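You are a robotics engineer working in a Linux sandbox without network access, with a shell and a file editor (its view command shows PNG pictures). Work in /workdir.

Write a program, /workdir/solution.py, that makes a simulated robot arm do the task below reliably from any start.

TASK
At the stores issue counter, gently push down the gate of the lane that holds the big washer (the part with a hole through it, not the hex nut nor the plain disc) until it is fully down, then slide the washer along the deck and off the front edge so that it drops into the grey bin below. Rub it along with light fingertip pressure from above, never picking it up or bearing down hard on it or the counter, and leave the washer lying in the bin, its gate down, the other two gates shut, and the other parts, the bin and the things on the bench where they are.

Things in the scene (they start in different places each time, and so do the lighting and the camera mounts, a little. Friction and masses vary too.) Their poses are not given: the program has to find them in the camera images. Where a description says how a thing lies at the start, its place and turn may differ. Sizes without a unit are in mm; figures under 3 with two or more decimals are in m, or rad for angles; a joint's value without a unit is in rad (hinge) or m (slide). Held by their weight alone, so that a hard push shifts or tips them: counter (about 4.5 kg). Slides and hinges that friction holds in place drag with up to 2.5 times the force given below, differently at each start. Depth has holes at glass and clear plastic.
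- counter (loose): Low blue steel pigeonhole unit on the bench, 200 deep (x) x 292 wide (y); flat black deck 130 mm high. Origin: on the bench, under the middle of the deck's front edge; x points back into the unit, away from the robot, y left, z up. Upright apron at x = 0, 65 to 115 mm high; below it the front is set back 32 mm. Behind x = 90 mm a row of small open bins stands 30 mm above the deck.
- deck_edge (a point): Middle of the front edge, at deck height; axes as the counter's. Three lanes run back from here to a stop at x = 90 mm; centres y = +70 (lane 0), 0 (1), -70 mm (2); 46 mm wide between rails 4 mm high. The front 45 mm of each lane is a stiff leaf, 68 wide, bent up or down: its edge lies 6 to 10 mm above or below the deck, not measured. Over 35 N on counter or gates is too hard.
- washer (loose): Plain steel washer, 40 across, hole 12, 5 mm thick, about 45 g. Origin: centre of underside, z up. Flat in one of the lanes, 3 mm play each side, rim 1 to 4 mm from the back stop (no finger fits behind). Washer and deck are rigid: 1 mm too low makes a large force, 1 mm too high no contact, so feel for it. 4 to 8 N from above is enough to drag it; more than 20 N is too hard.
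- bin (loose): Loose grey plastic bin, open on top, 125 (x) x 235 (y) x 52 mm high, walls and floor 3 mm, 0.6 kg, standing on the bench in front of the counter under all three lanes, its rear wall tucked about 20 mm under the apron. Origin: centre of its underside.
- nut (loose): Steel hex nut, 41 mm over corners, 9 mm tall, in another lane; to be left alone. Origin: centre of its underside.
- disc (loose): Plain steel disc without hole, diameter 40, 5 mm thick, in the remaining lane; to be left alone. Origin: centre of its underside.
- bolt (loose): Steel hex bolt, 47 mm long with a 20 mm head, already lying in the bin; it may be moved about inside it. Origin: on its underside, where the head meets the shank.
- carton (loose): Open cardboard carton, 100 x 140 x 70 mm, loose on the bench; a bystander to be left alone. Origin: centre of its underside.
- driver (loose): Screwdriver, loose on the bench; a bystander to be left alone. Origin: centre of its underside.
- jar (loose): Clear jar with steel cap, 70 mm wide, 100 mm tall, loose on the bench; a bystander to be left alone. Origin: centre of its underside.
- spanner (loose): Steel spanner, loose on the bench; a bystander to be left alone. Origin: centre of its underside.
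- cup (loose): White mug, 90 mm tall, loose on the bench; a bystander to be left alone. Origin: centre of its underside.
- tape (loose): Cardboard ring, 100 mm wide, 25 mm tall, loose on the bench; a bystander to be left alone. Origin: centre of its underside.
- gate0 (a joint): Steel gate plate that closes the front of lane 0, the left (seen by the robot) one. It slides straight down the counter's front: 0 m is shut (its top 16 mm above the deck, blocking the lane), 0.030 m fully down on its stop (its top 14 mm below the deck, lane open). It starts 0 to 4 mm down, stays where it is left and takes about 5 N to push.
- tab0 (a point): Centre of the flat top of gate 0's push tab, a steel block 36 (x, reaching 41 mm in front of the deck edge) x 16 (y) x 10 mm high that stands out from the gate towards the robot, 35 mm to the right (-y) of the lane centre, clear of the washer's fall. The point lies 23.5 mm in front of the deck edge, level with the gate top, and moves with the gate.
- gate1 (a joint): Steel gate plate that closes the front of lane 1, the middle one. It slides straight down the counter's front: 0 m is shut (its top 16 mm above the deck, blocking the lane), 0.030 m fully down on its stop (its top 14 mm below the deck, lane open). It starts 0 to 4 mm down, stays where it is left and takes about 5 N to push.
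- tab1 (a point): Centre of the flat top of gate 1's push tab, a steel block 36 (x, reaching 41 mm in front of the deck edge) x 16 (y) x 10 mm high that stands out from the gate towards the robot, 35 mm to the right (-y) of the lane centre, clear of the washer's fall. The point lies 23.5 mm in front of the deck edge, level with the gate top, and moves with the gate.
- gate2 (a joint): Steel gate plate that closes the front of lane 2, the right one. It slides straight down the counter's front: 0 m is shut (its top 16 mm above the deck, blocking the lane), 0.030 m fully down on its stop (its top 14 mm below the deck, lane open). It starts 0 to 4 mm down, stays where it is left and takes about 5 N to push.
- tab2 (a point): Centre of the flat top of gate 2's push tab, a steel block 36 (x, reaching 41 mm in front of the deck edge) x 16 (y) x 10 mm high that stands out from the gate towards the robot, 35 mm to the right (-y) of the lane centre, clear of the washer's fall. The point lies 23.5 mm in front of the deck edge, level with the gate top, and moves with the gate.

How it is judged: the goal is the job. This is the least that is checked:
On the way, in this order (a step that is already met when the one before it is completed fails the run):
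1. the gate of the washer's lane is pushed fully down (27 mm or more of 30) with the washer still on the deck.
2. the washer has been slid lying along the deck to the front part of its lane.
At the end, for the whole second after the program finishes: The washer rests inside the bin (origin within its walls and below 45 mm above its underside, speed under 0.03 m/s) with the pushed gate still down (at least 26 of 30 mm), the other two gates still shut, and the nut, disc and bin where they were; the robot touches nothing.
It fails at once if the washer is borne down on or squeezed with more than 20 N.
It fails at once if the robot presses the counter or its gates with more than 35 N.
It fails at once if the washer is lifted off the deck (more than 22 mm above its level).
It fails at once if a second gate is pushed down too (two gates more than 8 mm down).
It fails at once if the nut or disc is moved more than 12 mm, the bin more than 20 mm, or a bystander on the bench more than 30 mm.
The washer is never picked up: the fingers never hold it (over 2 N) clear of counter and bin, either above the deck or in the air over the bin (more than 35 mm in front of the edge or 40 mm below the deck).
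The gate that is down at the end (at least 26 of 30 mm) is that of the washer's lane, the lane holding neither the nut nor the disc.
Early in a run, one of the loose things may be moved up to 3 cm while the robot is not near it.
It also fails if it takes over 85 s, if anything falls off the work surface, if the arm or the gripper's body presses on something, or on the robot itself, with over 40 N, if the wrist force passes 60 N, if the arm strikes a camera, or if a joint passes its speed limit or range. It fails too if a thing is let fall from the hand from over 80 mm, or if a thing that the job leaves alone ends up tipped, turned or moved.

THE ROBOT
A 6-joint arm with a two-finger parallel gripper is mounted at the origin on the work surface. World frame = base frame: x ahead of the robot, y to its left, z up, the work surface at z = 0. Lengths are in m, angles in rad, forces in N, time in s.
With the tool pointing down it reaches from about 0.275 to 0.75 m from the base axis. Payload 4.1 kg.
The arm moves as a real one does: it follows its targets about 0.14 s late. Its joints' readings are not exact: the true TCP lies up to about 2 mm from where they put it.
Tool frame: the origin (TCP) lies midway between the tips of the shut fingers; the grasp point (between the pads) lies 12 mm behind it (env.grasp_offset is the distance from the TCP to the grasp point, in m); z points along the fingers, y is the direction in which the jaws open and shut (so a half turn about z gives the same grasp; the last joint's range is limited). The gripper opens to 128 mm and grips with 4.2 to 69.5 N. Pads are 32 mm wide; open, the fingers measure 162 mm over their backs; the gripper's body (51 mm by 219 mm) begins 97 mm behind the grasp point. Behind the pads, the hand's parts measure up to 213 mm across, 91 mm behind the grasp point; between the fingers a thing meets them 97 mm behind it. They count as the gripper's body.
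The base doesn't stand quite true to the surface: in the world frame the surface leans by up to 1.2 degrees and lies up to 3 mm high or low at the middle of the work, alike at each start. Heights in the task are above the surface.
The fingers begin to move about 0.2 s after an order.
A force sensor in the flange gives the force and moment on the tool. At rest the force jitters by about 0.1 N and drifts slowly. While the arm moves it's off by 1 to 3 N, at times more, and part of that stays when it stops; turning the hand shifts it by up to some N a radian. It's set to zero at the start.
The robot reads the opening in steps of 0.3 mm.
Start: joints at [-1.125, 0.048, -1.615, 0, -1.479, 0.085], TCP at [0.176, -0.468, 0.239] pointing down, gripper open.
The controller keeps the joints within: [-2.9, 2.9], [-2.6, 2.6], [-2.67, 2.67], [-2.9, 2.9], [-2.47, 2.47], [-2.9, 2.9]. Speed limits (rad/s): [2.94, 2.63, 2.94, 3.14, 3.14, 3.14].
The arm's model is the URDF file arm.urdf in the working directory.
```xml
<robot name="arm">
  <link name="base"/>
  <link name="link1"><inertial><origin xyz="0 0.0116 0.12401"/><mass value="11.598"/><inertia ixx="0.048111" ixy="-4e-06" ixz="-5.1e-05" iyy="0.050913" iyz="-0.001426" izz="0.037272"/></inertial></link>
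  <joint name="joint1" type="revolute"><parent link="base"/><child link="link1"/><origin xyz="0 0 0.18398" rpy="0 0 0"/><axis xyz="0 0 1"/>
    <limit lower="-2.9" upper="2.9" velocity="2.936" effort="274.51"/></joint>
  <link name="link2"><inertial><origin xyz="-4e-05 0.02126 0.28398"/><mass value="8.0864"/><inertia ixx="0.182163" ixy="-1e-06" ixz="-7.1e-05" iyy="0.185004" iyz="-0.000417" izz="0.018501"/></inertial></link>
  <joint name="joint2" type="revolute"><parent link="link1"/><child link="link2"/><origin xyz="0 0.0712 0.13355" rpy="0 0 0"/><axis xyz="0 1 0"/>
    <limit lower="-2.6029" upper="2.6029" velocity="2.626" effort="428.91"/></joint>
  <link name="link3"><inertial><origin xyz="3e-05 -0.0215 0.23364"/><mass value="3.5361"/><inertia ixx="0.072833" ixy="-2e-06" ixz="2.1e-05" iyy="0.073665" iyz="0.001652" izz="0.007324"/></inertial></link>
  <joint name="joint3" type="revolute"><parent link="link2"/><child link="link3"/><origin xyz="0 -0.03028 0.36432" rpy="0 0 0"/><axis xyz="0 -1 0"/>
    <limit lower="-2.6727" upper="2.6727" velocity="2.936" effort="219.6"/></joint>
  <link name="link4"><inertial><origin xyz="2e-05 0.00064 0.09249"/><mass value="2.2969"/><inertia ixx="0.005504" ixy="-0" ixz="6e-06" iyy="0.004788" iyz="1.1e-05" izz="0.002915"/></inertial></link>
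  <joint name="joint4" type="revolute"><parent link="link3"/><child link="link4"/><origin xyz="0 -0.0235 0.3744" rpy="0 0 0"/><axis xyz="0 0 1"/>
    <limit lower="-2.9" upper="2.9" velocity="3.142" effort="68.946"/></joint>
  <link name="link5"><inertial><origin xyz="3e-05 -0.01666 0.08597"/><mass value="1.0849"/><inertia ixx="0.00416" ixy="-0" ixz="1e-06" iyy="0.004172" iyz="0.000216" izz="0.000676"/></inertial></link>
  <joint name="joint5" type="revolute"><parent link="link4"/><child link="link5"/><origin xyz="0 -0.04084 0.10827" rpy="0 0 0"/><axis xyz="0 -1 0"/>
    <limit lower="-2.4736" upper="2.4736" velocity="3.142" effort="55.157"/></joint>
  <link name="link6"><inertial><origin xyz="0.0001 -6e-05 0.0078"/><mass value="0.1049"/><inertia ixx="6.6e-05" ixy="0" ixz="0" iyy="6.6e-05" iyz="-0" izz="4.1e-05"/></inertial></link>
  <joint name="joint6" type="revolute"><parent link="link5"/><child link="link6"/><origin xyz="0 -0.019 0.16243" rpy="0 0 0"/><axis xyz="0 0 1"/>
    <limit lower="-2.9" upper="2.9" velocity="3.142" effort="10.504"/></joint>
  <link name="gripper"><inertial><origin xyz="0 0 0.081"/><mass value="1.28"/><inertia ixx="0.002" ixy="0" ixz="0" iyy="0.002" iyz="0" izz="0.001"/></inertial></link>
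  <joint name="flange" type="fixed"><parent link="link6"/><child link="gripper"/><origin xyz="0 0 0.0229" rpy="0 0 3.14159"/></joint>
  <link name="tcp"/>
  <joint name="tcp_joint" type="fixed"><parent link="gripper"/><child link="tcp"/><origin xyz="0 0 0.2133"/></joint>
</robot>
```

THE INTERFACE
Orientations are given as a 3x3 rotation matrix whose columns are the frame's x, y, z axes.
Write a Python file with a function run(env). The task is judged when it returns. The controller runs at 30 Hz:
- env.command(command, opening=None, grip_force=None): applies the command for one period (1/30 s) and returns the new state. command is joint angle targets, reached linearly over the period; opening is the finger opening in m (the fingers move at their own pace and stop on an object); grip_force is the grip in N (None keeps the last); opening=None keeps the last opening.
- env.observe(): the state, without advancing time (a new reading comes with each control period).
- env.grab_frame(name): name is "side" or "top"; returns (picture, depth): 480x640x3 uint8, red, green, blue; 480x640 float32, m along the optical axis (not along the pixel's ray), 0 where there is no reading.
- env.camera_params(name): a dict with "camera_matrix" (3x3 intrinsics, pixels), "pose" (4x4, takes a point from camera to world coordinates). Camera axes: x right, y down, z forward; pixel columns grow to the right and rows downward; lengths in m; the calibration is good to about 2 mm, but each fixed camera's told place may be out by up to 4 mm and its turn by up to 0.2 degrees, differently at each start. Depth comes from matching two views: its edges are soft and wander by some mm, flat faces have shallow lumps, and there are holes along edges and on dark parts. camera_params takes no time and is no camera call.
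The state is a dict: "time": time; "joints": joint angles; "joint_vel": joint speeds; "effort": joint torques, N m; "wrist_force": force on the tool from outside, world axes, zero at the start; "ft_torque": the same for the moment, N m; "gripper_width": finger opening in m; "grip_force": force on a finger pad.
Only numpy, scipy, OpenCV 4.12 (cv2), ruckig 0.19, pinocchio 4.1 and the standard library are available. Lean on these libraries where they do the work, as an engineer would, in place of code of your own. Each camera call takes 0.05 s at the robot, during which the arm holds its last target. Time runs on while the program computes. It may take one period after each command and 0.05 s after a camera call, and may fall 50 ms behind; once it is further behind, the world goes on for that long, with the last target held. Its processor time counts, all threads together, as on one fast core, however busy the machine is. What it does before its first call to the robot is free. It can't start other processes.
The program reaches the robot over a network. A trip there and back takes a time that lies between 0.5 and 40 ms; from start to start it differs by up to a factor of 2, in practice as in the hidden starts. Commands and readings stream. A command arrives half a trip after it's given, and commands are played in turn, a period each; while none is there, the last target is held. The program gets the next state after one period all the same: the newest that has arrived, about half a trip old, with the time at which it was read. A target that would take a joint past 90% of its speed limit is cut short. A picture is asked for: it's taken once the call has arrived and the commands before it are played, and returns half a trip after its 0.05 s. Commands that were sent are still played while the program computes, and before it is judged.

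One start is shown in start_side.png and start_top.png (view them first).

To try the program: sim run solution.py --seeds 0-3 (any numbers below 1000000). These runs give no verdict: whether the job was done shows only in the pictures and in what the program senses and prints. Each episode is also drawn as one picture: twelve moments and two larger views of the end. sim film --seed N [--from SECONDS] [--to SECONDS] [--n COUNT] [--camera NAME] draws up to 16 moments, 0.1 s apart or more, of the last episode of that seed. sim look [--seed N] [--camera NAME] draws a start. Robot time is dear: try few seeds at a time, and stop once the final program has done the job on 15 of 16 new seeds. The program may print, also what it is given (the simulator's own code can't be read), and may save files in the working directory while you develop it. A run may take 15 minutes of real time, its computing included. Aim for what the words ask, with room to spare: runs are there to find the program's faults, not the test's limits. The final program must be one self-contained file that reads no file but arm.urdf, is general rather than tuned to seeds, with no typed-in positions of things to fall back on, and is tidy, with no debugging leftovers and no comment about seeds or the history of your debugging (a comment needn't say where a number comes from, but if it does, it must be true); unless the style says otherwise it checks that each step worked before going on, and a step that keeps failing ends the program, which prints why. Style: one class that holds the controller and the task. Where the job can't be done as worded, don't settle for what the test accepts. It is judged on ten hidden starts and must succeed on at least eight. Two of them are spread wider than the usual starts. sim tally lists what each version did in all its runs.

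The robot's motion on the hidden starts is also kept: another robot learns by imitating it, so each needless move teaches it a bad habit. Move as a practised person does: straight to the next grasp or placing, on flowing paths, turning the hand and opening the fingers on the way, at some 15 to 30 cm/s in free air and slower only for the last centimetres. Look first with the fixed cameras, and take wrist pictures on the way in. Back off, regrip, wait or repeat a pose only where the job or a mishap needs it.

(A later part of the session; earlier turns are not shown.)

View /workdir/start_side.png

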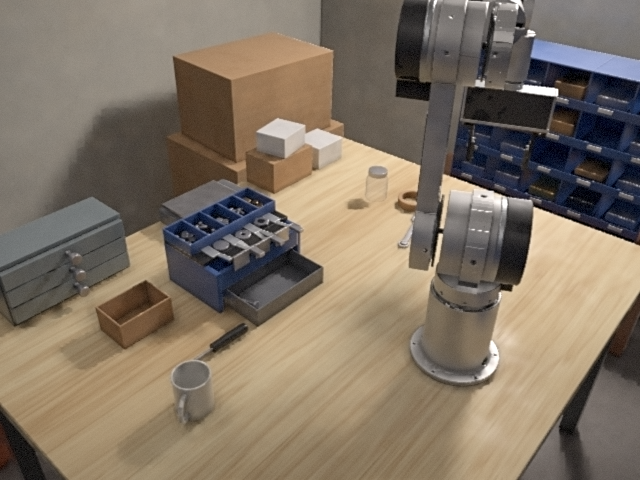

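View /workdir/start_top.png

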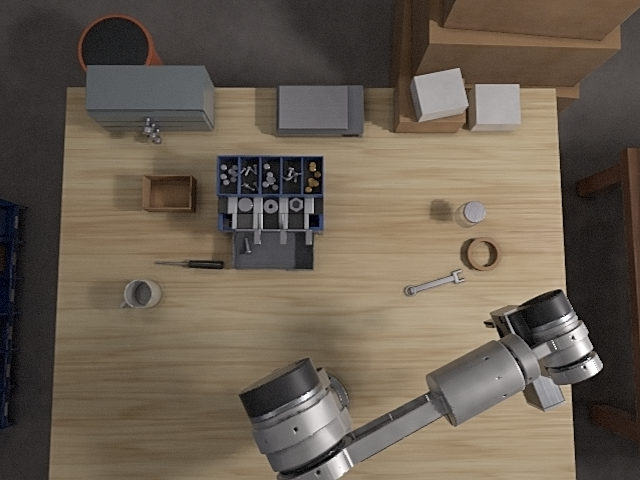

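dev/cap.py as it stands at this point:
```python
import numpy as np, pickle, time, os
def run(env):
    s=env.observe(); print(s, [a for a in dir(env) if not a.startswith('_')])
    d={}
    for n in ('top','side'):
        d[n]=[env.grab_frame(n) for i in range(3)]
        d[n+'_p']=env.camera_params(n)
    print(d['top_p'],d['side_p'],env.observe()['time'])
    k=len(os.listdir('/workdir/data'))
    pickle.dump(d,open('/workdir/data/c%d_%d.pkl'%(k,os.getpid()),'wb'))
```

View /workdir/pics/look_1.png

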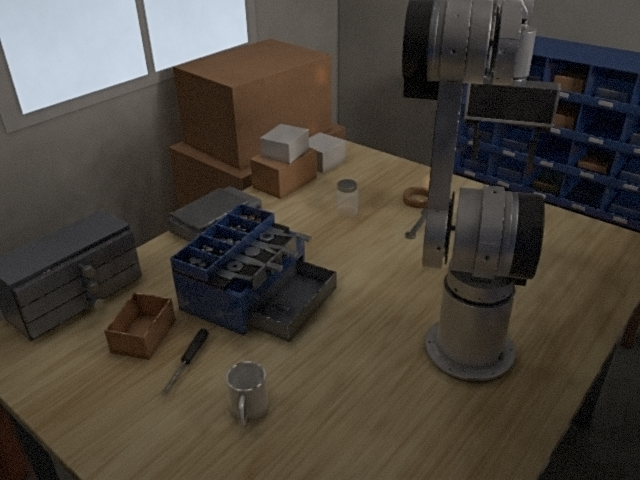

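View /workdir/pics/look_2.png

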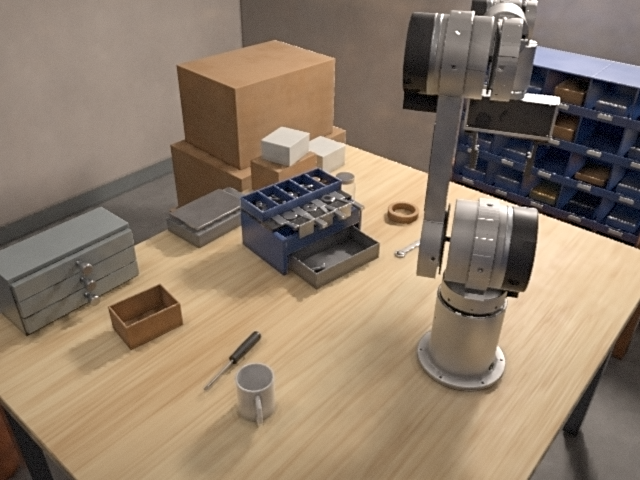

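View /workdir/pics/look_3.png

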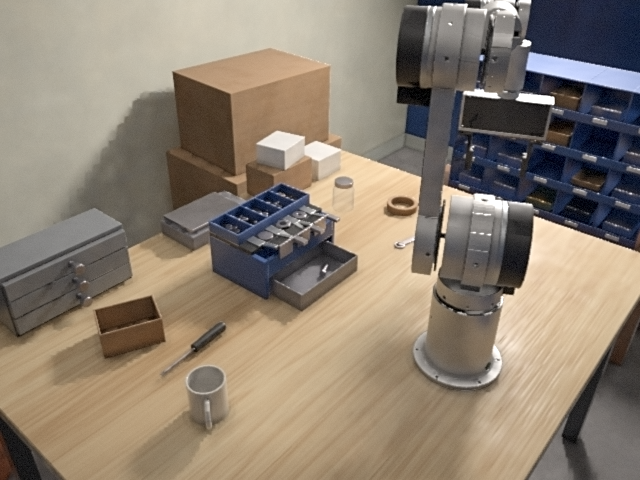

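```bash
cd /workdir; rm data/*; cat > dev/cap.py <<'E'
import numpy as np, pickle, time, os
def run(env):
    d={}
    for n in ('top','side'):
        d[n]=[env.grab_frame(n) for i in range(2)]
        d[n+'_p']=env.camera_params(n)
    f='/workdir/data/c_%d.pkl'%(os.getpid()); print(f)
    pickle.dump(d,open(f,'wb'))
E
sim run dev/cap.py --seeds 0-15 > dev/o.txt; python3 - <<'E'
import re,os
t=open('dev/o.txt').read()
for s,f in re.findall(r'seed (\d+):.*?(/workdir/data/\S+)',t,re.S): os.rename(f,'data/s%02d.pkl'%int(s))
E
ls data
cat > dev/fing.py <<'E'
import numpy as np, pickle, pinocchio as pin
from scipy.spatial.transform import Rotation as Ro
m=pin.buildModelFromUrdf('/workdir/arm.urdf');D=m.createData();F=m.getFrameId('tcp')
def fk(q):
    pin.framesForwardKinematics(m,D,q);return D.oMf[F].copy()
def ik(p,R,q):
    q=q.copy()
    for i in range(100):
        T=fk(q);e=np.r_[p-T.translation,pin.log3(R@T.rotation.T)]
        J=pin.computeFrameJacobian(m,D,q,F,pin.LOCAL_WORLD_ALIGNED)
        dq=J.T@np.linalg.solve(J@J.T+1e-4*np.eye(6),e);q+=dq*min(1,.2/max(1e-9,abs(dq).max()))
    print(e.round(4),q.round(2))
    return q
def run(env):
    q=env.observe()['joints'];print(fk(q))
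    P=env.camera_params('side');T=P['pose'];out=[]
    R0=fk(q).rotation
    p=np.array([0.0,0.58,0.55]); 
    ray=p-T[:3,3];a=np.arctan2(ray[1],ray[0])
    q0=q.copy();q0[0]=1.5
    goals=[]
    for yaw in (a+np.pi,a+np.pi/2):
        R=Ro.from_euler('z',yaw).as_matrix()@np.diag([1,-1,-1.])
        goals.append(ik(p,R,q0))
    up=ik(fk(q).translation*[1,1,0]+[0,0,.5],R0,q)
    for g,n in ((up,30),(goals[0],70),(goals[1],45)):
        for i in range(n):
            s=(i+1)/n;s=s*s*(3-2*s);st=env.command(q+(g-q)*s,opening=0.0)
        q=g
        for i in range(10): st=env.command(q)
        out.append((st,fk(st['joints']).homogeneous,env.grab_frame('side')))
    pickle.dump((P,out),open('/workdir/data/fing.pkl','wb'))
E
sim run dev/fing.py --seeds 2
```

```text
s00.pkl
s01.pkl
s02.pkl
s03.pkl
s04.pkl
s05.pkl
s06.pkl
s07.pkl
s08.pkl
s09.pkl
s10.pkl
s11.pkl
s12.pkl
s13.pkl
s14.pkl
s15.pkl
seed 2: ran (7.32 s)
  peaks (forces smoothed over 0.04 s; joint_speed as a share of its limit): {'wrist_N': 2.48, 'joint_speed': 0.61}
  printed:
      R =
       0.353022   -0.935615 -0.00058344
      -0.935614   -0.353023  0.00142898
    -0.00154294  4.1414e-05   -0.999999
      p =  0.176295 -0.467296  0.237778
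    
    [-0.0003  0.0077  0.0083 -0.0012 -0.      0.    ] [ 1.64  0.72 -0.04 -0.   -2.38 -0.7 ]
    [-0.0003  0.008   0.0087 -0.0018 -0.      0.    ] [ 1.64  0.73 -0.02 -0.   -2.39  0.87]
    [-0. -0.  0. -0.  0.  0.] [-1.13  0.19 -0.89  0.   -2.05  0.08]
seed 2 drawn, picture: /workdir/pics/film_18_2.png
1 run
```

```bash
cd /workdir; cat > dev/v2.py <<'E'
import pickle,cv2,numpy as np
P,out=pickle.load(open('data/fing.pkl','rb'));K=P['camera_matrix'];T=np.linalg.inv(P['pose'])
ims=[]
for st,H,(im,dp) in out[1:]:
    c=(T@H)[:3,3];u=(K@c/c[2])[:2];print(u,c[2],st['gripper_width'],st['wrist_force'],'mm/px',c[2]/K[0,0]*1e3)
    x,y=int(u[0])-70,int(u[1])-110
    a=cv2.resize(im[y:y+140,x:x+140,::-1],(840,840),interpolation=cv2.INTER_CUBIC)
    cv2.circle(a,(int((u[0]-x+.5)*6),int((u[1]-y+.5)*6)),3,(0,0,255),-1);ims.append(a)
cv2.imwrite('dev/v.png',np.hstack(ims))
# rectified top views
tiles=[]
for s in range(16):
    d=pickle.load(open('data/s%02d.pkl'%s,'rb'));P=d['top_p'];K=P['camera_matrix'];T=np.linalg.inv(P['pose'])
    X,Y=np.meshgrid(np.arange(.80,.35,-.00125),np.arange(.33,-.27,-.00125),indexing='ij')
    c=np.stack([X,Y,0*X+.135],-1)@T[:3,:3].T+T[:3,3];u=(c/c[...,2:])@K.T
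    tiles.append(cv2.remap(d['top'][0][0][...,::-1],u[...,0].astype('f'),u[...,1].astype('f'),cv2.INTER_CUBIC))
cv2.imwrite('dev/w.png',np.vstack([np.hstack(tiles[i*4:i*4+4]) for i in range(4)]))
E
python3 dev/v2.py
```

View /workdir/dev/v.png

View /workdir/dev/w.png

```text
[287.82088226 293.66656565] 0.7027236182348443 0.000536 [-2.03234159  0.17152005 -0.15277294] mm/px 1.1875321565965233
[288.42142472 293.76538508] 0.7020041281149138 0.000536 [-1.77865382  2.5583893   0.22784593] mm/px 1.1863162907403035
```

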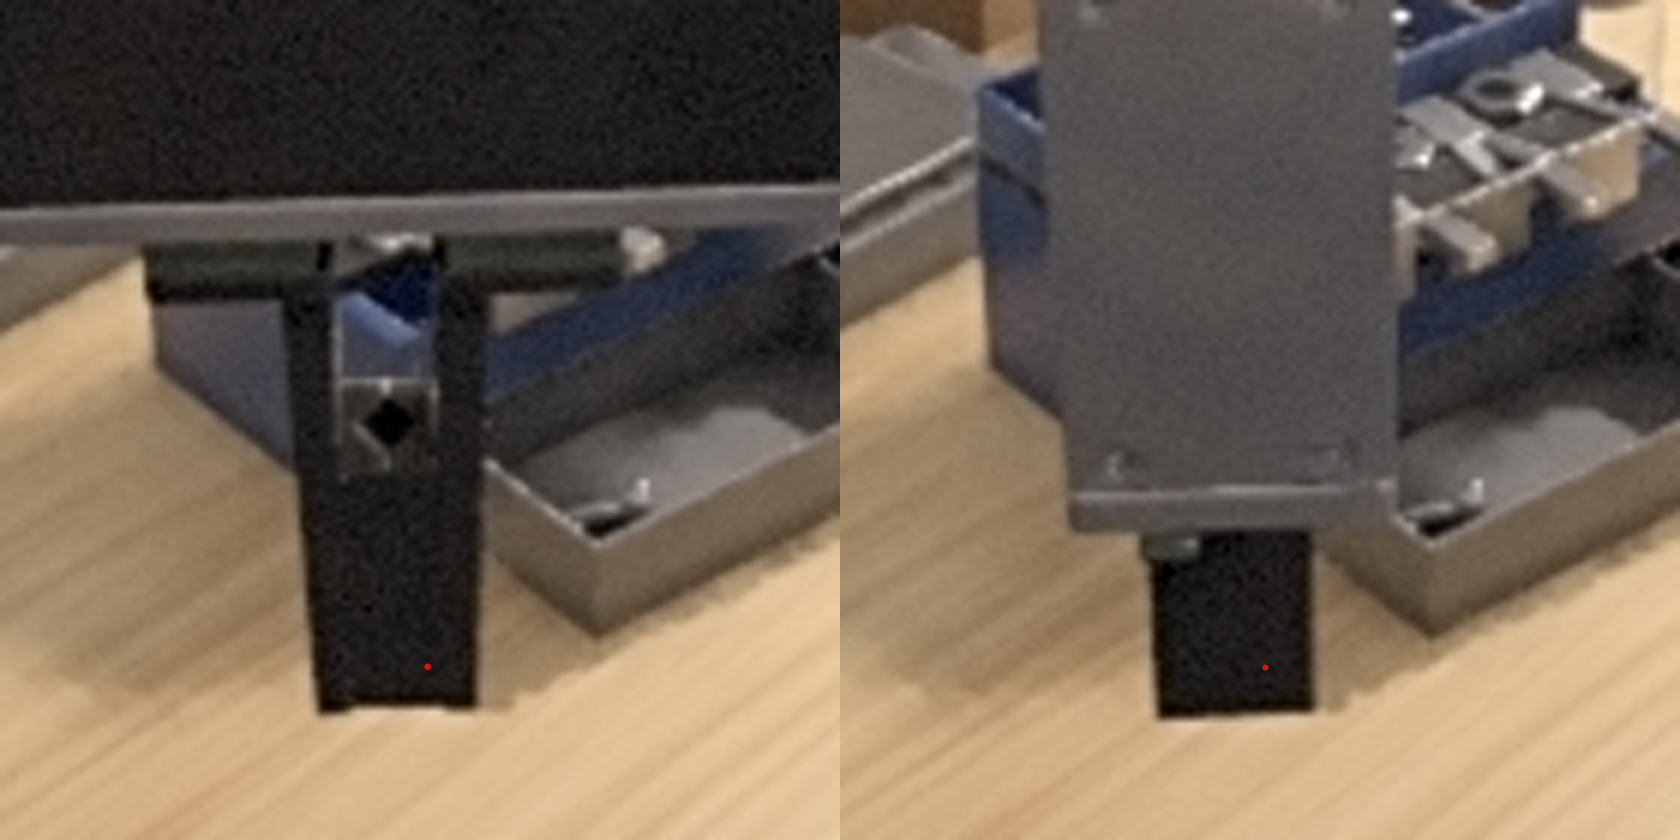

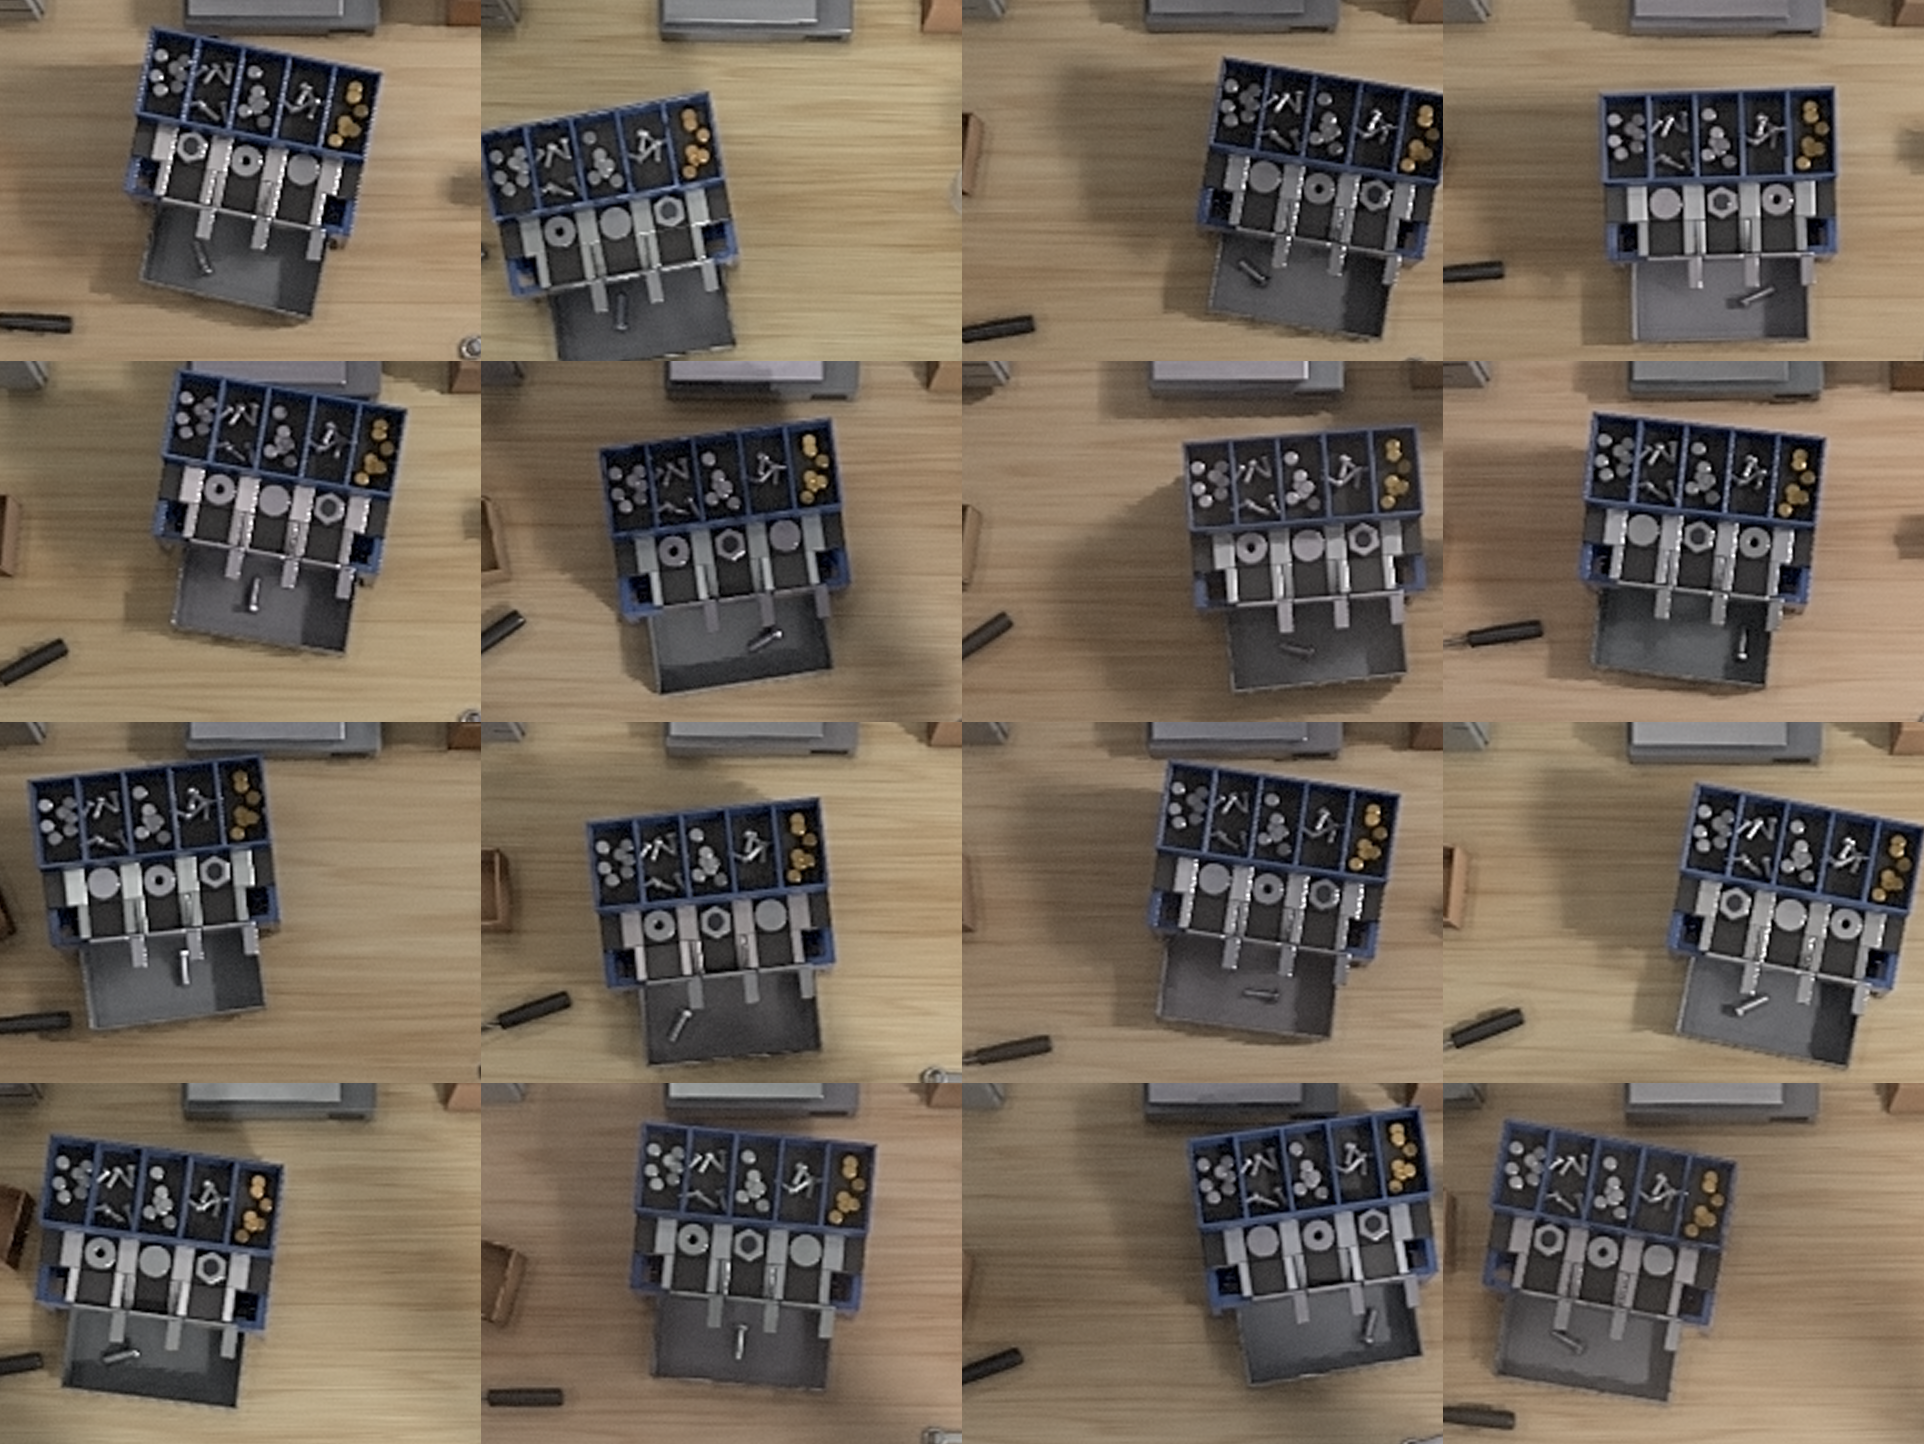

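```bash
cd /workdir; cat > dev/p.py <<'E'
import pickle,cv2,numpy as np,time
from scipy.optimize import minimize
from scipy.ndimage import map_coordinates
from scipy.spatial.transform import Rotation as Ro
def cloud(dp,P,st=4):
    K=P['camera_matrix'];T=P['pose'];v,u=np.mgrid[:480:st,:640:st];z=dp[::st,::st]
    X=np.stack([(u-K[0,2])/K[0,0]*z,(v-K[1,2])/K[1,1]*z,z],-1)[z>0];return X@T[:3,:3].T+T[:3,3]
def plane(X):
    X=X[(X[:,0]>0.1)&(X[:,0]<.8)&(abs(X[:,1])<.55)];c=np.zeros(3);A=np.c_[X[:,:2]-[.55,0],np.ones(len(X))]
    for tol in (.03,.015,.01,.008):
        m=abs(A@c-X[:,2])<tol;c=np.linalg.lstsq(A[m],X[m,2],rcond=None)[0]
    return c
def proj(P,X):
    T=P['pose'];c=(X-T[:3,3])@T[:3,:3];return ((c/c[...,2:])@P['camera_matrix'].T)[...,:2].astype('f')
def samp(im,P,X):
    u=proj(P,X);return cv2.remap(im,u[...,0],u[...,1],cv2.INTER_CUBIC)
def frame(p,c):
    n=np.array([-c[0],-c[1],1]);n/=np.linalg.norm(n);x=np.array([np.cos(p[2]),np.sin(p[2]),0]);x-=n*(x@n);x/=np.linalg.norm(x)
    return np.c_[x,np.cross(n,x),n],np.array([p[0],p[1],c@[p[0]-.55,p[1],1]])+.13*n
def model(x,y):
    ly=(y+35)%70-35;b=np.zeros(x.shape)
    b[(x>0)&(x<88)&(abs(ly)>23)&(abs(y)<105)]=1
    b[(x>-41)&(x<-4)&(abs(ly)>27)&(y>-115)&(y<50)]=1
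    b[(x>-5)&(x<-1)&(abs(y)<105)]=.8
    b[np.hypot(x-67.5,ly)<20]=.6;b[y>105]=0
    return b
if __name__=='__main__':
  acc=[];res={}
  for s in range(16):
    d=pickle.load(open('data/s%02d.pkl'%s,'rb'));P=d['top_p']
    c=plane(cloud(d['top'][0][1],P));c2=plane(cloud(d['side'][0][1],d['side_p']))
    im=np.mean([f[0] for f in d['top']],0).astype('f');g=im.min(2)
    X,Y=np.meshgrid(np.arange(.3,.85,.003),np.arange(-.45,.45,.003),indexing='ij')
    r=samp(g,P,np.stack([X,Y,c[0]*(X-.55)+c[1]*Y+c[2]+.135],-1));best=(0,)
    a,b=np.meshgrid(np.arange(-45,46)*3.,np.arange(-45,46)*3.,indexing='ij')
    for yaw in np.arange(-.6,.61,.04):
        x=a*np.cos(yaw)+b*np.sin(yaw);y=-a*np.sin(yaw)+b*np.cos(yaw)
        m=((x>-55)&(x<88)&(abs(y)<112));t=model(x,y);t=((t-t[m].mean())*m).astype('f');m=m.astype('f')
        sc=cv2.matchTemplate(r,t,cv2.TM_CCOEFF_NORMED,mask=m);_,v,_,l=cv2.minMaxLoc(np.nan_to_num(sc))
        if v>best[0]:best=(v,X[l[1]+45,0],Y[0,l[0]+45],yaw)
    x,y=np.meshgrid(np.arange(-55.5,88,1),np.arange(-112.5,113,1),indexing='ij');t=cv2.GaussianBlur(model(x,y),(0,0),1.5)
    L=np.stack([x,y,np.where(x<0,14,4)],-1)/1e3
    def f(p):
        R,o=frame(p*[1e-3,1e-3,1e-2],c);return -np.corrcoef(samp(g,P,L@R.T+o).ravel(),t.ravel())[0,1]
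    p0=np.array(best[1:])/[1e-3,1e-3,1e-2]
    o=minimize(f,p0,method='Nelder-Mead',options=dict(initial_simplex=p0+np.r_[[[0,0,0]],2*np.eye(3)],xatol=.05))
    p=o.x*[1e-3,1e-3,1e-2];print(s,np.round(c*1e3,1),np.round(c2*1e3,1),round(best[0],2),p.round(4),round(o.fun,2));res[s]=(p,c)
    R,o=frame(p,c);x,y=np.meshgrid(np.arange(210,-60,-1/3),np.arange(160,-160,-1/3),indexing='ij')
    acc.append([samp(im,P,np.stack([x,y,0*x+z],-1)/1e3@R.T+o) for z in (4,30)])
  pickle.dump(res,open('data/res.pkl','wb'))
  m=np.hstack(np.mean(acc,0))[...,::-1]*1.4
  cv2.imwrite('dev/v.png',m)
E
python3 dev/p.py
```

View /workdir/dev/v.png

```text
0 [ 8.8  9.5 -1.1] [ 7.   8.  -0.1] 0.76 [ 0.5367  0.0352 -0.1966] -0.8
1 [ 8.4 12.2  2. ] [ 5.4  7.8 -6.1] 0.73 [0.4576 0.1526 0.1819] -0.78
2 [11.3  6.1 -4.9] [13.2  7.   0.4] 0.69 [ 0.5034 -0.1064 -0.1627] -0.72
3 [ 7.9  6.2 10.2] [9.1 3.8 0.6] 0.68 [ 0.4816 -0.0194  0.0336] -0.7
4 [ 6.   8.  -2.1] [ 7.   9.  -3.9] 0.74 [ 5.629e-01 -4.000e-04 -1.749e-01] -0.8
5 [ 8.8  7.7 -9.3] [ 9.9  6.8 -1.5] 0.6 [0.5082 0.0116 0.1377] -0.63
6 [9.4 4.8 7.1] [10.6  3.4 -3. ] 0.75 [ 0.5049 -0.1063  0.0774] -0.78
7 [ 9.4  6.9 -3.8] [6.8 5.9 6.6] 0.77 [ 0.5168  0.0185 -0.1113] -0.79
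8 [  9.9   8.4 -11.3] [ 8.5  8.4 -2.1] 0.69 [0.5418 0.1256 0.1122] -0.75
9 [8.6 7.  1.9] [ 7.4 10.4 -9.2] 0.72 [0.4867 0.0309 0.1078] -0.75
10 [7.3 9.  2.9] [ 5.5  9.3 -5.3] 0.71 [ 0.5281 -0.0431 -0.1444] -0.75
11 [ 7.   7.3 -3.3] [10.1  8.  -0.6] 0.69 [ 0.4962 -0.0914 -0.187 ] -0.73
12 [  9.4  10.9 -13. ] [10.5  6.5 -2.3] 0.71 [ 0.515   0.1478 -0.1321] -0.75
13 [10.1  6.5 -3.3] [ 5.1  7.  -3.5] 0.72 [ 0.5336  0.0019 -0.0945] -0.76
14 [ 8.7  6.7 -4.3] [9.1 7.1 3.8] 0.68 [ 0.5476 -0.124   0.146 ] -0.71
15 [6.5 8.4 2.3] [ 7.   8.3 -1.3] 0.67 [ 0.5255  0.1423 -0.1841] -0.71
[ WARN:0@16.893] global loadsave.cpp:1063 imwrite_ Unsupported depth image for selected encoder is fallbacked to CV_8U.
```

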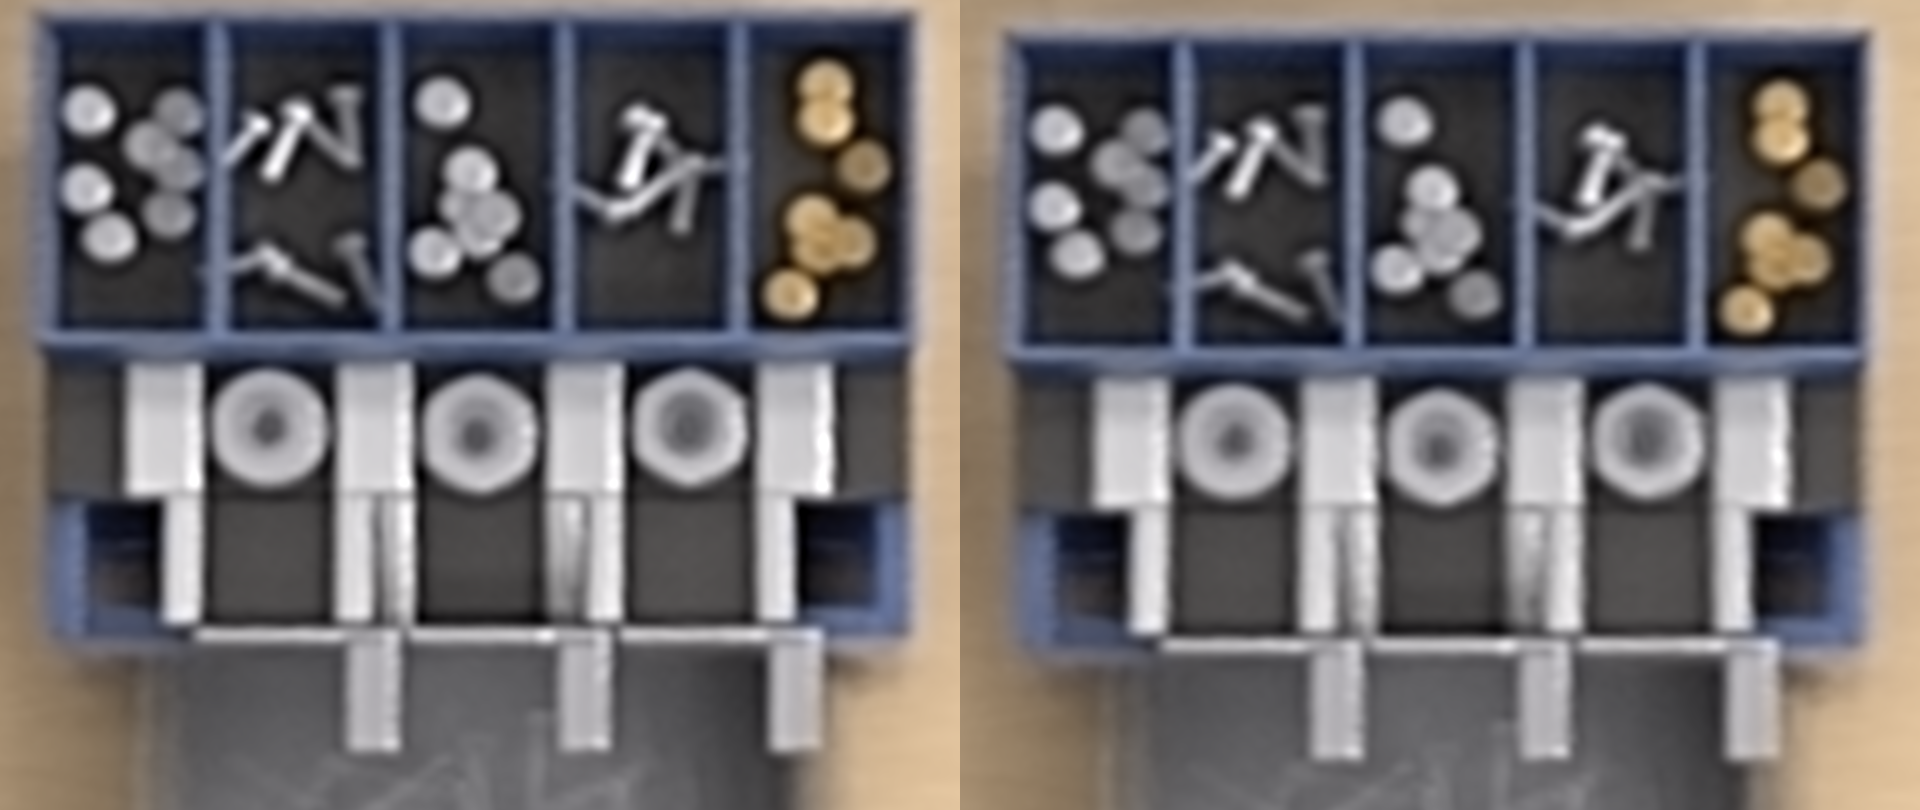

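```bash
cd /workdir; cat > solution.py <<'E'
"""Open the washer's gate at the issue counter and rub the washer into the bin.

The hand stays open with its jaws along the lanes, and only the far finger does
the work: its tip is short enough to sit on the washer well clear of the back
stop, while the near finger hangs free in front of the counter.

Positions are the working fingertip's, in the deck frame (origin at the middle
of the deck's front edge, x back, y left, z up), in metres.
"""
import cv2
import numpy as np
import pinocchio as pin
from ruckig import InputParameter, Ruckig, Trajectory
from scipy.interpolate import BSpline
from scipy.optimize import minimize

DT = 1 / 30
MM = 1e-3

# Counter and parts.
DECK_HEIGHT = 130 * MM
LANE_Y = np.array([70, 0, -70]) * MM
TAB_Y = -35 * MM
TAB_SHUT_Z = 16 * MM
TAB_DOWN_Z = -14 * MM
WASHER_TOP = 5 * MM

# Hand.
OPENING = 128 * MM
FINGER_OFFSET = (128 + 162) / 4 * MM
TOOL_IN_DECK = np.array([[0., -1, 0], [-1, 0, 0], [0, 0, -1]])


class Failure(Exception):
    """A step did not work; the message says why."""


class WasherIssuer:
    def __init__(self, env):
        self.env = env
        self.model = pin.buildModelFromUrdf("arm.urdf")
        self.data = self.model.createData()
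        self.tcp = self.model.getFrameId("tcp")
        self.state = env.observe()
        self.q = np.array(self.state["joints"])
        self.cameras = {name: env.camera_params(name) for name in ("top", "side")}
        self.slope = np.zeros(2)
        self.deck = None
        self.tip = None
        self.turn = None

    # ---------------------------------------------------------------- vision

    def bench_slope(self, name, depth):
        """Slope (dz/dx, dz/dy) of the bench in one depth picture."""
        matrix, pose = self.cameras[name]["camera_matrix"], self.cameras[name]["pose"]
        v, u = np.mgrid[:depth.shape[0]:6, :depth.shape[1]:6]
        z = depth[v, u]
        points = (np.stack([u * z, v * z, z], -1)[z > 0] @ np.linalg.inv(matrix).T
                  @ pose[:3, :3].T + pose[:3, 3])
        points = points[(points[:, 0] > 0.1) & (np.hypot(points[:, 0], points[:, 1]) < 0.85)]
        basis = np.c_[points[:, :2], np.ones(len(points))]
        plane = np.zeros(3)
        for tolerance in (0.03, 0.015, 0.01, 0.008):
            near = np.abs(basis @ plane - points[:, 2]) < tolerance
            plane = np.linalg.lstsq(basis[near], points[near, 2], rcond=None)[0]
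        return plane[:2]

    def deck_pose(self, x, y, yaw):
        """Deck frame of a counter standing on the leaning bench."""
        up = np.r_[-self.slope, 1]
        up /= np.linalg.norm(up)
        left = np.cross(up, [np.cos(yaw), np.sin(yaw), 0])
        left /= np.linalg.norm(left)
        return pin.SE3(np.c_[np.cross(left, up), left, up], np.array([x, y, DECK_HEIGHT]))

    def sample(self, picture, points, frame):
        """Brightness of a top picture at a grid of points given in a frame."""
        camera = self.cameras["top"]
        to_camera = np.linalg.inv(camera["pose"]) @ frame.homogeneous
        rays = (points @ to_camera[:3, :3].T + to_camera[:3, 3]) @ camera["camera_matrix"].T
        pixels = (rays[..., :2] / rays[..., 2:]).astype(np.float32)
        return cv2.remap(picture, pixels, None, cv2.INTER_CUBIC)

    @staticmethod
    def grid(x, y, z):
        return np.stack(np.broadcast_arrays(x[:, None], y[None, :], z), -1)

    def deck_pattern(self):
        """Points on the deck and how bright each looks: steel 1, black deck 0."""
        points = self.grid(np.arange(-55, 88) + 0.5, np.arange(-124, 124) + 0.5, 4.0)
        x, y = points[..., 0], points[..., 1]
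        off = (y + 35) % 70 - 35
        bright = np.zeros(x.shape, np.float32)
        bright[(x > 0) & (np.abs(off) > 23) & (np.abs(y) < np.where(x > 45, 117, 104))] = 1
        bright[(x > -41) & (x < -1) & (np.abs(off) > 27) & (y > -113) & (y < 43)] = 1
        bright[(x > -5) & (x < -1) & (y > -113) & (y < 95)] = 1
        bright[(np.hypot(x - 67.5, off) < 20) & (np.abs(y) < 105)] = 0.7
        points[x < 0, 2] = 14
        return points[1::3, 1::3] * MM, cv2.GaussianBlur(bright, (0, 0), 1.5)[1::3, 1::3].copy()

    def find_counter(self, picture, points, pattern, centre, span, yaws):
        """Place (x, y, yaw) at which a 3 mm pattern fits best, and its correlation."""
        cell = 3 * MM
        first, last = points[0, 0], points[-1, -1]
        area = self.grid(np.arange(first[0] - span[0], last[0] + span[0], cell),
                         np.arange(first[1] - span[1], last[1] + span[1], cell),
                         points[..., 2].mean())
        best, place = -np.inf, None
        for yaw in yaws:
            frame = self.deck_pose(*centre, yaw)
            scores = cv2.matchTemplate(self.sample(picture, area, frame), pattern,
                                       cv2.TM_CCOEFF_NORMED)
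            _, score, _, (column, row) = cv2.minMaxLoc(scores)
            if score > best:
                shift = np.r_[(area[row, column] - first)[:2], 0]
                best, place = score, np.r_[frame.act(shift)[:2], yaw]

        def misfit(place):
            seen = self.sample(picture, points, self.deck_pose(*place))
            return -np.corrcoef(seen.ravel(), pattern.ravel())[0, 1]

        simplex = place + np.vstack([np.zeros(3), np.diag([2 * MM, 2 * MM, 0.02])])
        fit = minimize(misfit, place, method="Nelder-Mead",
                       options=dict(initial_simplex=simplex, xatol=3e-4, fatol=1e-3))
        return fit.x, -fit.fun

    def match_part(self, picture, lane, hole, x_range):
        """Best fit in a lane of a 40 mm round part with this hole: score, x, y."""
        radius = np.hypot(*np.mgrid[-22:23, -22:23]) * MM
        pattern = ((radius < 20 * MM) & (radius >= hole / 2)).astype(np.float32)
        pattern = cv2.GaussianBlur(pattern, (0, 0), 1.5)
        points = self.grid(np.arange(x_range[0] - 22 * MM, x_range[1] + 22.5 * MM, MM),
                           LANE_Y[lane] + np.arange(-26, 27) * MM, WASHER_TOP)
        scores = cv2.matchTemplate(self.sample(picture, points, self.deck), pattern,
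                                   cv2.TM_CCOEFF_NORMED, mask=(radius < 22 * MM).astype(np.float32))
        _, score, _, (column, row) = cv2.minMaxLoc(scores)
        return score, *points[row + 22, column + 22, :2]

    def top_picture(self):
        colour, depth = self.env.grab_frame("top")
        return colour.min(axis=2).astype(np.float32), depth

    def survey(self):
        picture, depth = self.top_picture()
        self.slope = (self.bench_slope("top", depth)
                      + self.bench_slope("side", self.env.grab_frame("side")[1])) / 2
        self.place, score = self.find_counter(picture, *self.deck_pattern(), (0.5, 0), (0.25, 0.4),
                                              np.arange(-0.6, 0.61, 0.06))
        self.deck = self.deck_pose(*self.place)
        fits = np.array([[self.match_part(picture, lane, hole * MM, (62 * MM, 72 * MM))
                          for hole in (12, 0, 22)] for lane in range(3)])
        self.fits, self.score = fits, score
        self.lane = int(np.argmax(fits[:, 0, 0] - fits[:, 1:, 0].max(axis=1)))
        self.washer = fits[self.lane, 0, 1:]

    # ---------------------------------------------------------------- motion

    def finger_pose(self, q):
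        pin.framesForwardKinematics(self.model, self.data, q)
        return self.deck.actInv(self.data.oMf[self.tcp]) * pin.SE3(np.eye(3), np.array([0, -FINGER_OFFSET, 0]))

    def step(self, tip, turn=TOOL_IN_DECK):
        goal = self.deck * pin.SE3(turn, tip + turn[:, 1] * FINGER_OFFSET)
        for _ in range(3):
            jacobian = pin.computeFrameJacobian(self.model, self.data, self.q, self.tcp, pin.LOCAL)
            pin.framesForwardKinematics(self.model, self.data, self.q)
            error = pin.log6(self.data.oMf[self.tcp].actInv(goal)).vector
            self.q = self.q + np.linalg.solve(jacobian, error)
        self.tip, self.turn = np.array(tip), turn
        self.state = self.env.command(self.q, opening=OPENING)

    def force(self):
        return self.deck.rotation.T @ self.state["wrist_force"]

    def glide(self, corners, speed, start_speed=0.0, end_speed=0.0, accel=0.6):
        corners = np.vstack([self.tip, *corners])
        degree = min(3, len(corners) - 1)
        knots = np.r_[[0] * degree, np.linspace(0, 1, len(corners) - degree + 1), [1] * degree]
        curve = BSpline(knots, corners, degree)
        u = np.linspace(0, 1, 400)
        arc = np.r_[0, np.cumsum(np.linalg.norm(np.diff(curve(u), axis=0), axis=1))]
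        move = InputParameter(1)
        move.current_velocity, move.target_velocity = [start_speed], [end_speed]
        move.target_position = [arc[-1]]
        move.max_velocity, move.max_acceleration, move.max_jerk = [speed], [accel], [4.0]
        profile = Trajectory(1)
        Ruckig(1).calculate(move, profile)
        start_turn = self.turn
        rotation = pin.log3(start_turn.T @ TOOL_IN_DECK)
        for t in np.arange(profile.duration, DT / 2, -DT)[::-1]:
            s = profile.at_time(t)[0][0]
            self.step(curve(np.interp(s, arc, u)), start_turn @ pin.exp3(rotation * s / arc[-1]))

    def hold(self, n):
        for _ in range(n):
            self.step(self.tip)

    def run(self):
        self.survey()
        pose = self.finger_pose(self.q)
        self.tip, self.turn = pose.translation.copy(), pose.rotation.copy()
        y = LANE_Y[self.lane]
        over = np.array([-28 * MM, y + TAB_Y, 28 * MM])
        self.glide([over + [-0.05, -0.1, 0.06], over + [0, 0, 0.05], over], 0.3)
        self.hold(5)
        self.top_picture(); self.env.grab_frame("side")
        zero = self.force()
        while True:
            f = (self.force() - zero)[2]
            self.step(self.tip - [0, 0, DT * (0.015 if self.tip[2] > -0.006 else 0.002)])
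            if f > 16 or self.tip[2] < -0.025: break
        self.hold(12)
        z = self.tip[2]
        over = np.array([self.washer[0], y, z + 0.019 + 0.004])
        self.glide([self.tip + [0, 0, 0.045], [self.tip[0], y, z + 0.045], over + [0, 0, 0.025], over], 0.15)
        self.hold(8)
        zero = self.force()
        while (self.force() - zero)[2] < 3 and self.tip[2] > z + 0.01:
            self.step(self.tip - [0, 0, DT * 0.002])
        self.hold(12)
        self.env.grab_frame("side")
        for i in range(900):
            f = (self.force() - zero)[2]
            v = 0.004 * np.clip(min(f - 2, 13 - f) / 2.5, 0.0, 1)
            self.step(self.tip + [-v * DT, 0, np.clip((f - 6.5) * 0.0002, -0.002, 0.004) * DT])
            if self.tip[0] < -0.012: break
        self.glide([self.tip + [0, 0, 0.04], self.tip + [-0.12, 0, 0.06]], 0.2)
        self.hold(10)
        self.top_picture(); self.env.grab_frame("side")


def run(env):
    WasherIssuer(env).run()
E
cat > dev/off.py <<'E'
import sys,pickle,time,glob,numpy as np;sys.path.insert(0,'.')
import solution as S
np.set_printoptions(precision=2,suppress=True,linewidth=200)
class E:
    def __init__(s,d):s.d=d
    def observe(s):return dict(joints=np.zeros(6))
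    def camera_params(s,n):return s.d[n+'_p']
    def grab_frame(s,n):return s.d[n][0]
for f in sorted(glob.glob('data/s*.pkl')):
    w=S.WasherIssuer(E(pickle.load(open(f,'rb'))));t=time.process_time();w.survey()
    print(f,round(time.process_time()-t,2),w.place*[1e3,1e3,57.3],round(w.score,2),w.lane,w.washer*1e3,w.fits[...,0].ravel())
E
python3 dev/off.py
cat > dev/mk.sh <<'E'
# build a logging copy of the solution
cat solution.py > dev/logged.py
cat >> dev/logged.py <<'F'
def run(env):
    import pickle,os,sys
    L=[];Fr=[];H={}
    class W:
        def __getattr__(s,n):return getattr(env,n)
        def command(s,q,**k):
            st=env.command(q,**k);f=sys._getframe(2)
            L.append((f.f_code.co_name,H['w'].tip.copy(),np.array(q),st));return st
        def grab_frame(s,n):
            r=env.grab_frame(n);Fr.append((n,len(L),r));return r
    w=H['w']=WasherIssuer(W())
    try: w.run()
    finally:
        if not Fr or Fr[-1][0]!='top' or Fr[-1][1]!=len(L): Fr.append(('top',len(L),env.grab_frame('top')))
        f='/workdir/data/run_%d.pkl'%os.getpid();print(f)
        pickle.dump(dict(L=L,Fr=Fr,cams=w.cameras,deck=w.deck.homogeneous,lane=w.lane,washer=w.washer),open(f,'wb'))
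F
sim run dev/logged.py --seeds $1 > dev/o.txt; cat dev/o.txt
python3 - <<'F'
import re,os
t=open('dev/o.txt').read()
for s,f in re.findall(r'seed (\d+):.*?(/workdir/data/run_\S+)',t,re.S): os.rename(f,'data/r%d.pkl'%int(s))
F
E
python3 -c "import matplotlib; print('mpl')"
```

```text
data/s00.pkl 0.53 [535.47  33.71 -11.3 ] 0.83 1 [65.  1.] [0.66 0.57 0.72 0.86 0.64 0.54 0.62 0.82 0.29]
data/s01.pkl 0.49 [456.81 151.27  10.44] 0.83 0 [67. 69.] [0.94 0.7  0.61 0.73 0.95 0.4  0.74 0.67 0.78]
data/s02.pkl 0.43 [ 500.92 -106.87   -9.39] 0.75 1 [64.  1.] [0.69 0.86 0.41 0.92 0.69 0.59 0.62 0.48 0.76]
data/s03.pkl 0.44 [481.92 -20.31   1.9 ] 0.77 2 [ 67. -69.] [0.75 0.95 0.42 0.72 0.64 0.75 0.9  0.67 0.58]
data/s04.pkl 0.42 [561.76  -1.59 -10.03] 0.85 0 [67. 70.] [0.93 0.7  0.59 0.72 0.93 0.37 0.72 0.64 0.77]
data/s05.pkl 0.45 [505.57  10.57   7.62] 0.67 0 [66. 70.] [0.9  0.66 0.61 0.63 0.51 0.75 0.71 0.92 0.4 ]
data/s06.pkl 0.46 [ 504.65 -107.39    4.56] 0.81 0 [68. 71.] [0.83 0.62 0.53 0.59 0.83 0.27 0.67 0.55 0.8 ]
data/s07.pkl 0.38 [514.94  17.28  -6.36] 0.82 2 [ 67. -69.] [0.7  0.9  0.37 0.68 0.58 0.75 0.92 0.7  0.58]
data/s08.pkl 0.43 [538.91 123.38   6.43] 0.82 1 [64.  0.] [0.71 0.92 0.37 0.94 0.71 0.61 0.7  0.58 0.83]
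data/s09.pkl 0.4 [485.9   30.09   6.16] 0.78 0 [68. 70.] [0.92 0.72 0.6  0.72 0.59 0.84 0.73 0.94 0.42]
data/s10.pkl 0.42 [527.47 -44.39  -8.39] 0.79 1 [65.  1.] [0.73 0.94 0.4  0.9  0.69 0.59 0.67 0.59 0.73]
data/s11.pkl 0.41 [494.74 -92.21 -10.66] 0.77 2 [ 67. -70.] [0.7  0.57 0.82 0.72 0.9  0.42 0.93 0.66 0.6 ]
data/s12.pkl 0.42 [512.2  145.15  -7.64] 0.81 0 [66. 69.] [0.92 0.67 0.6  0.74 0.94 0.42 0.72 0.58 0.84]
data/s13.pkl 0.43 [531.71   0.94  -5.4 ] 0.82 0 [66. 71.] [0.93 0.67 0.62 0.72 0.58 0.84 0.75 0.95 0.43]
data/s14.pkl 0.44 [ 545.81 -124.56    8.32] 0.76 1 [64.  0.] [0.75 0.96 0.42 0.97 0.71 0.63 0.69 0.58 0.8 ]
data/s15.pkl 0.42 [525.22 141.48 -10.45] 0.76 1 [64.  1.] [0.73 0.59 0.86 0.95 0.74 0.62 0.73 0.95 0.4 ]
Traceback (most recent call last):
  File "<string>", line 1, in <module>
    import matplotlib; print('mpl')
    ^^^^^^^^^^^^^^^^^
ModuleNotFoundError: No module named 'matplotlib'
```

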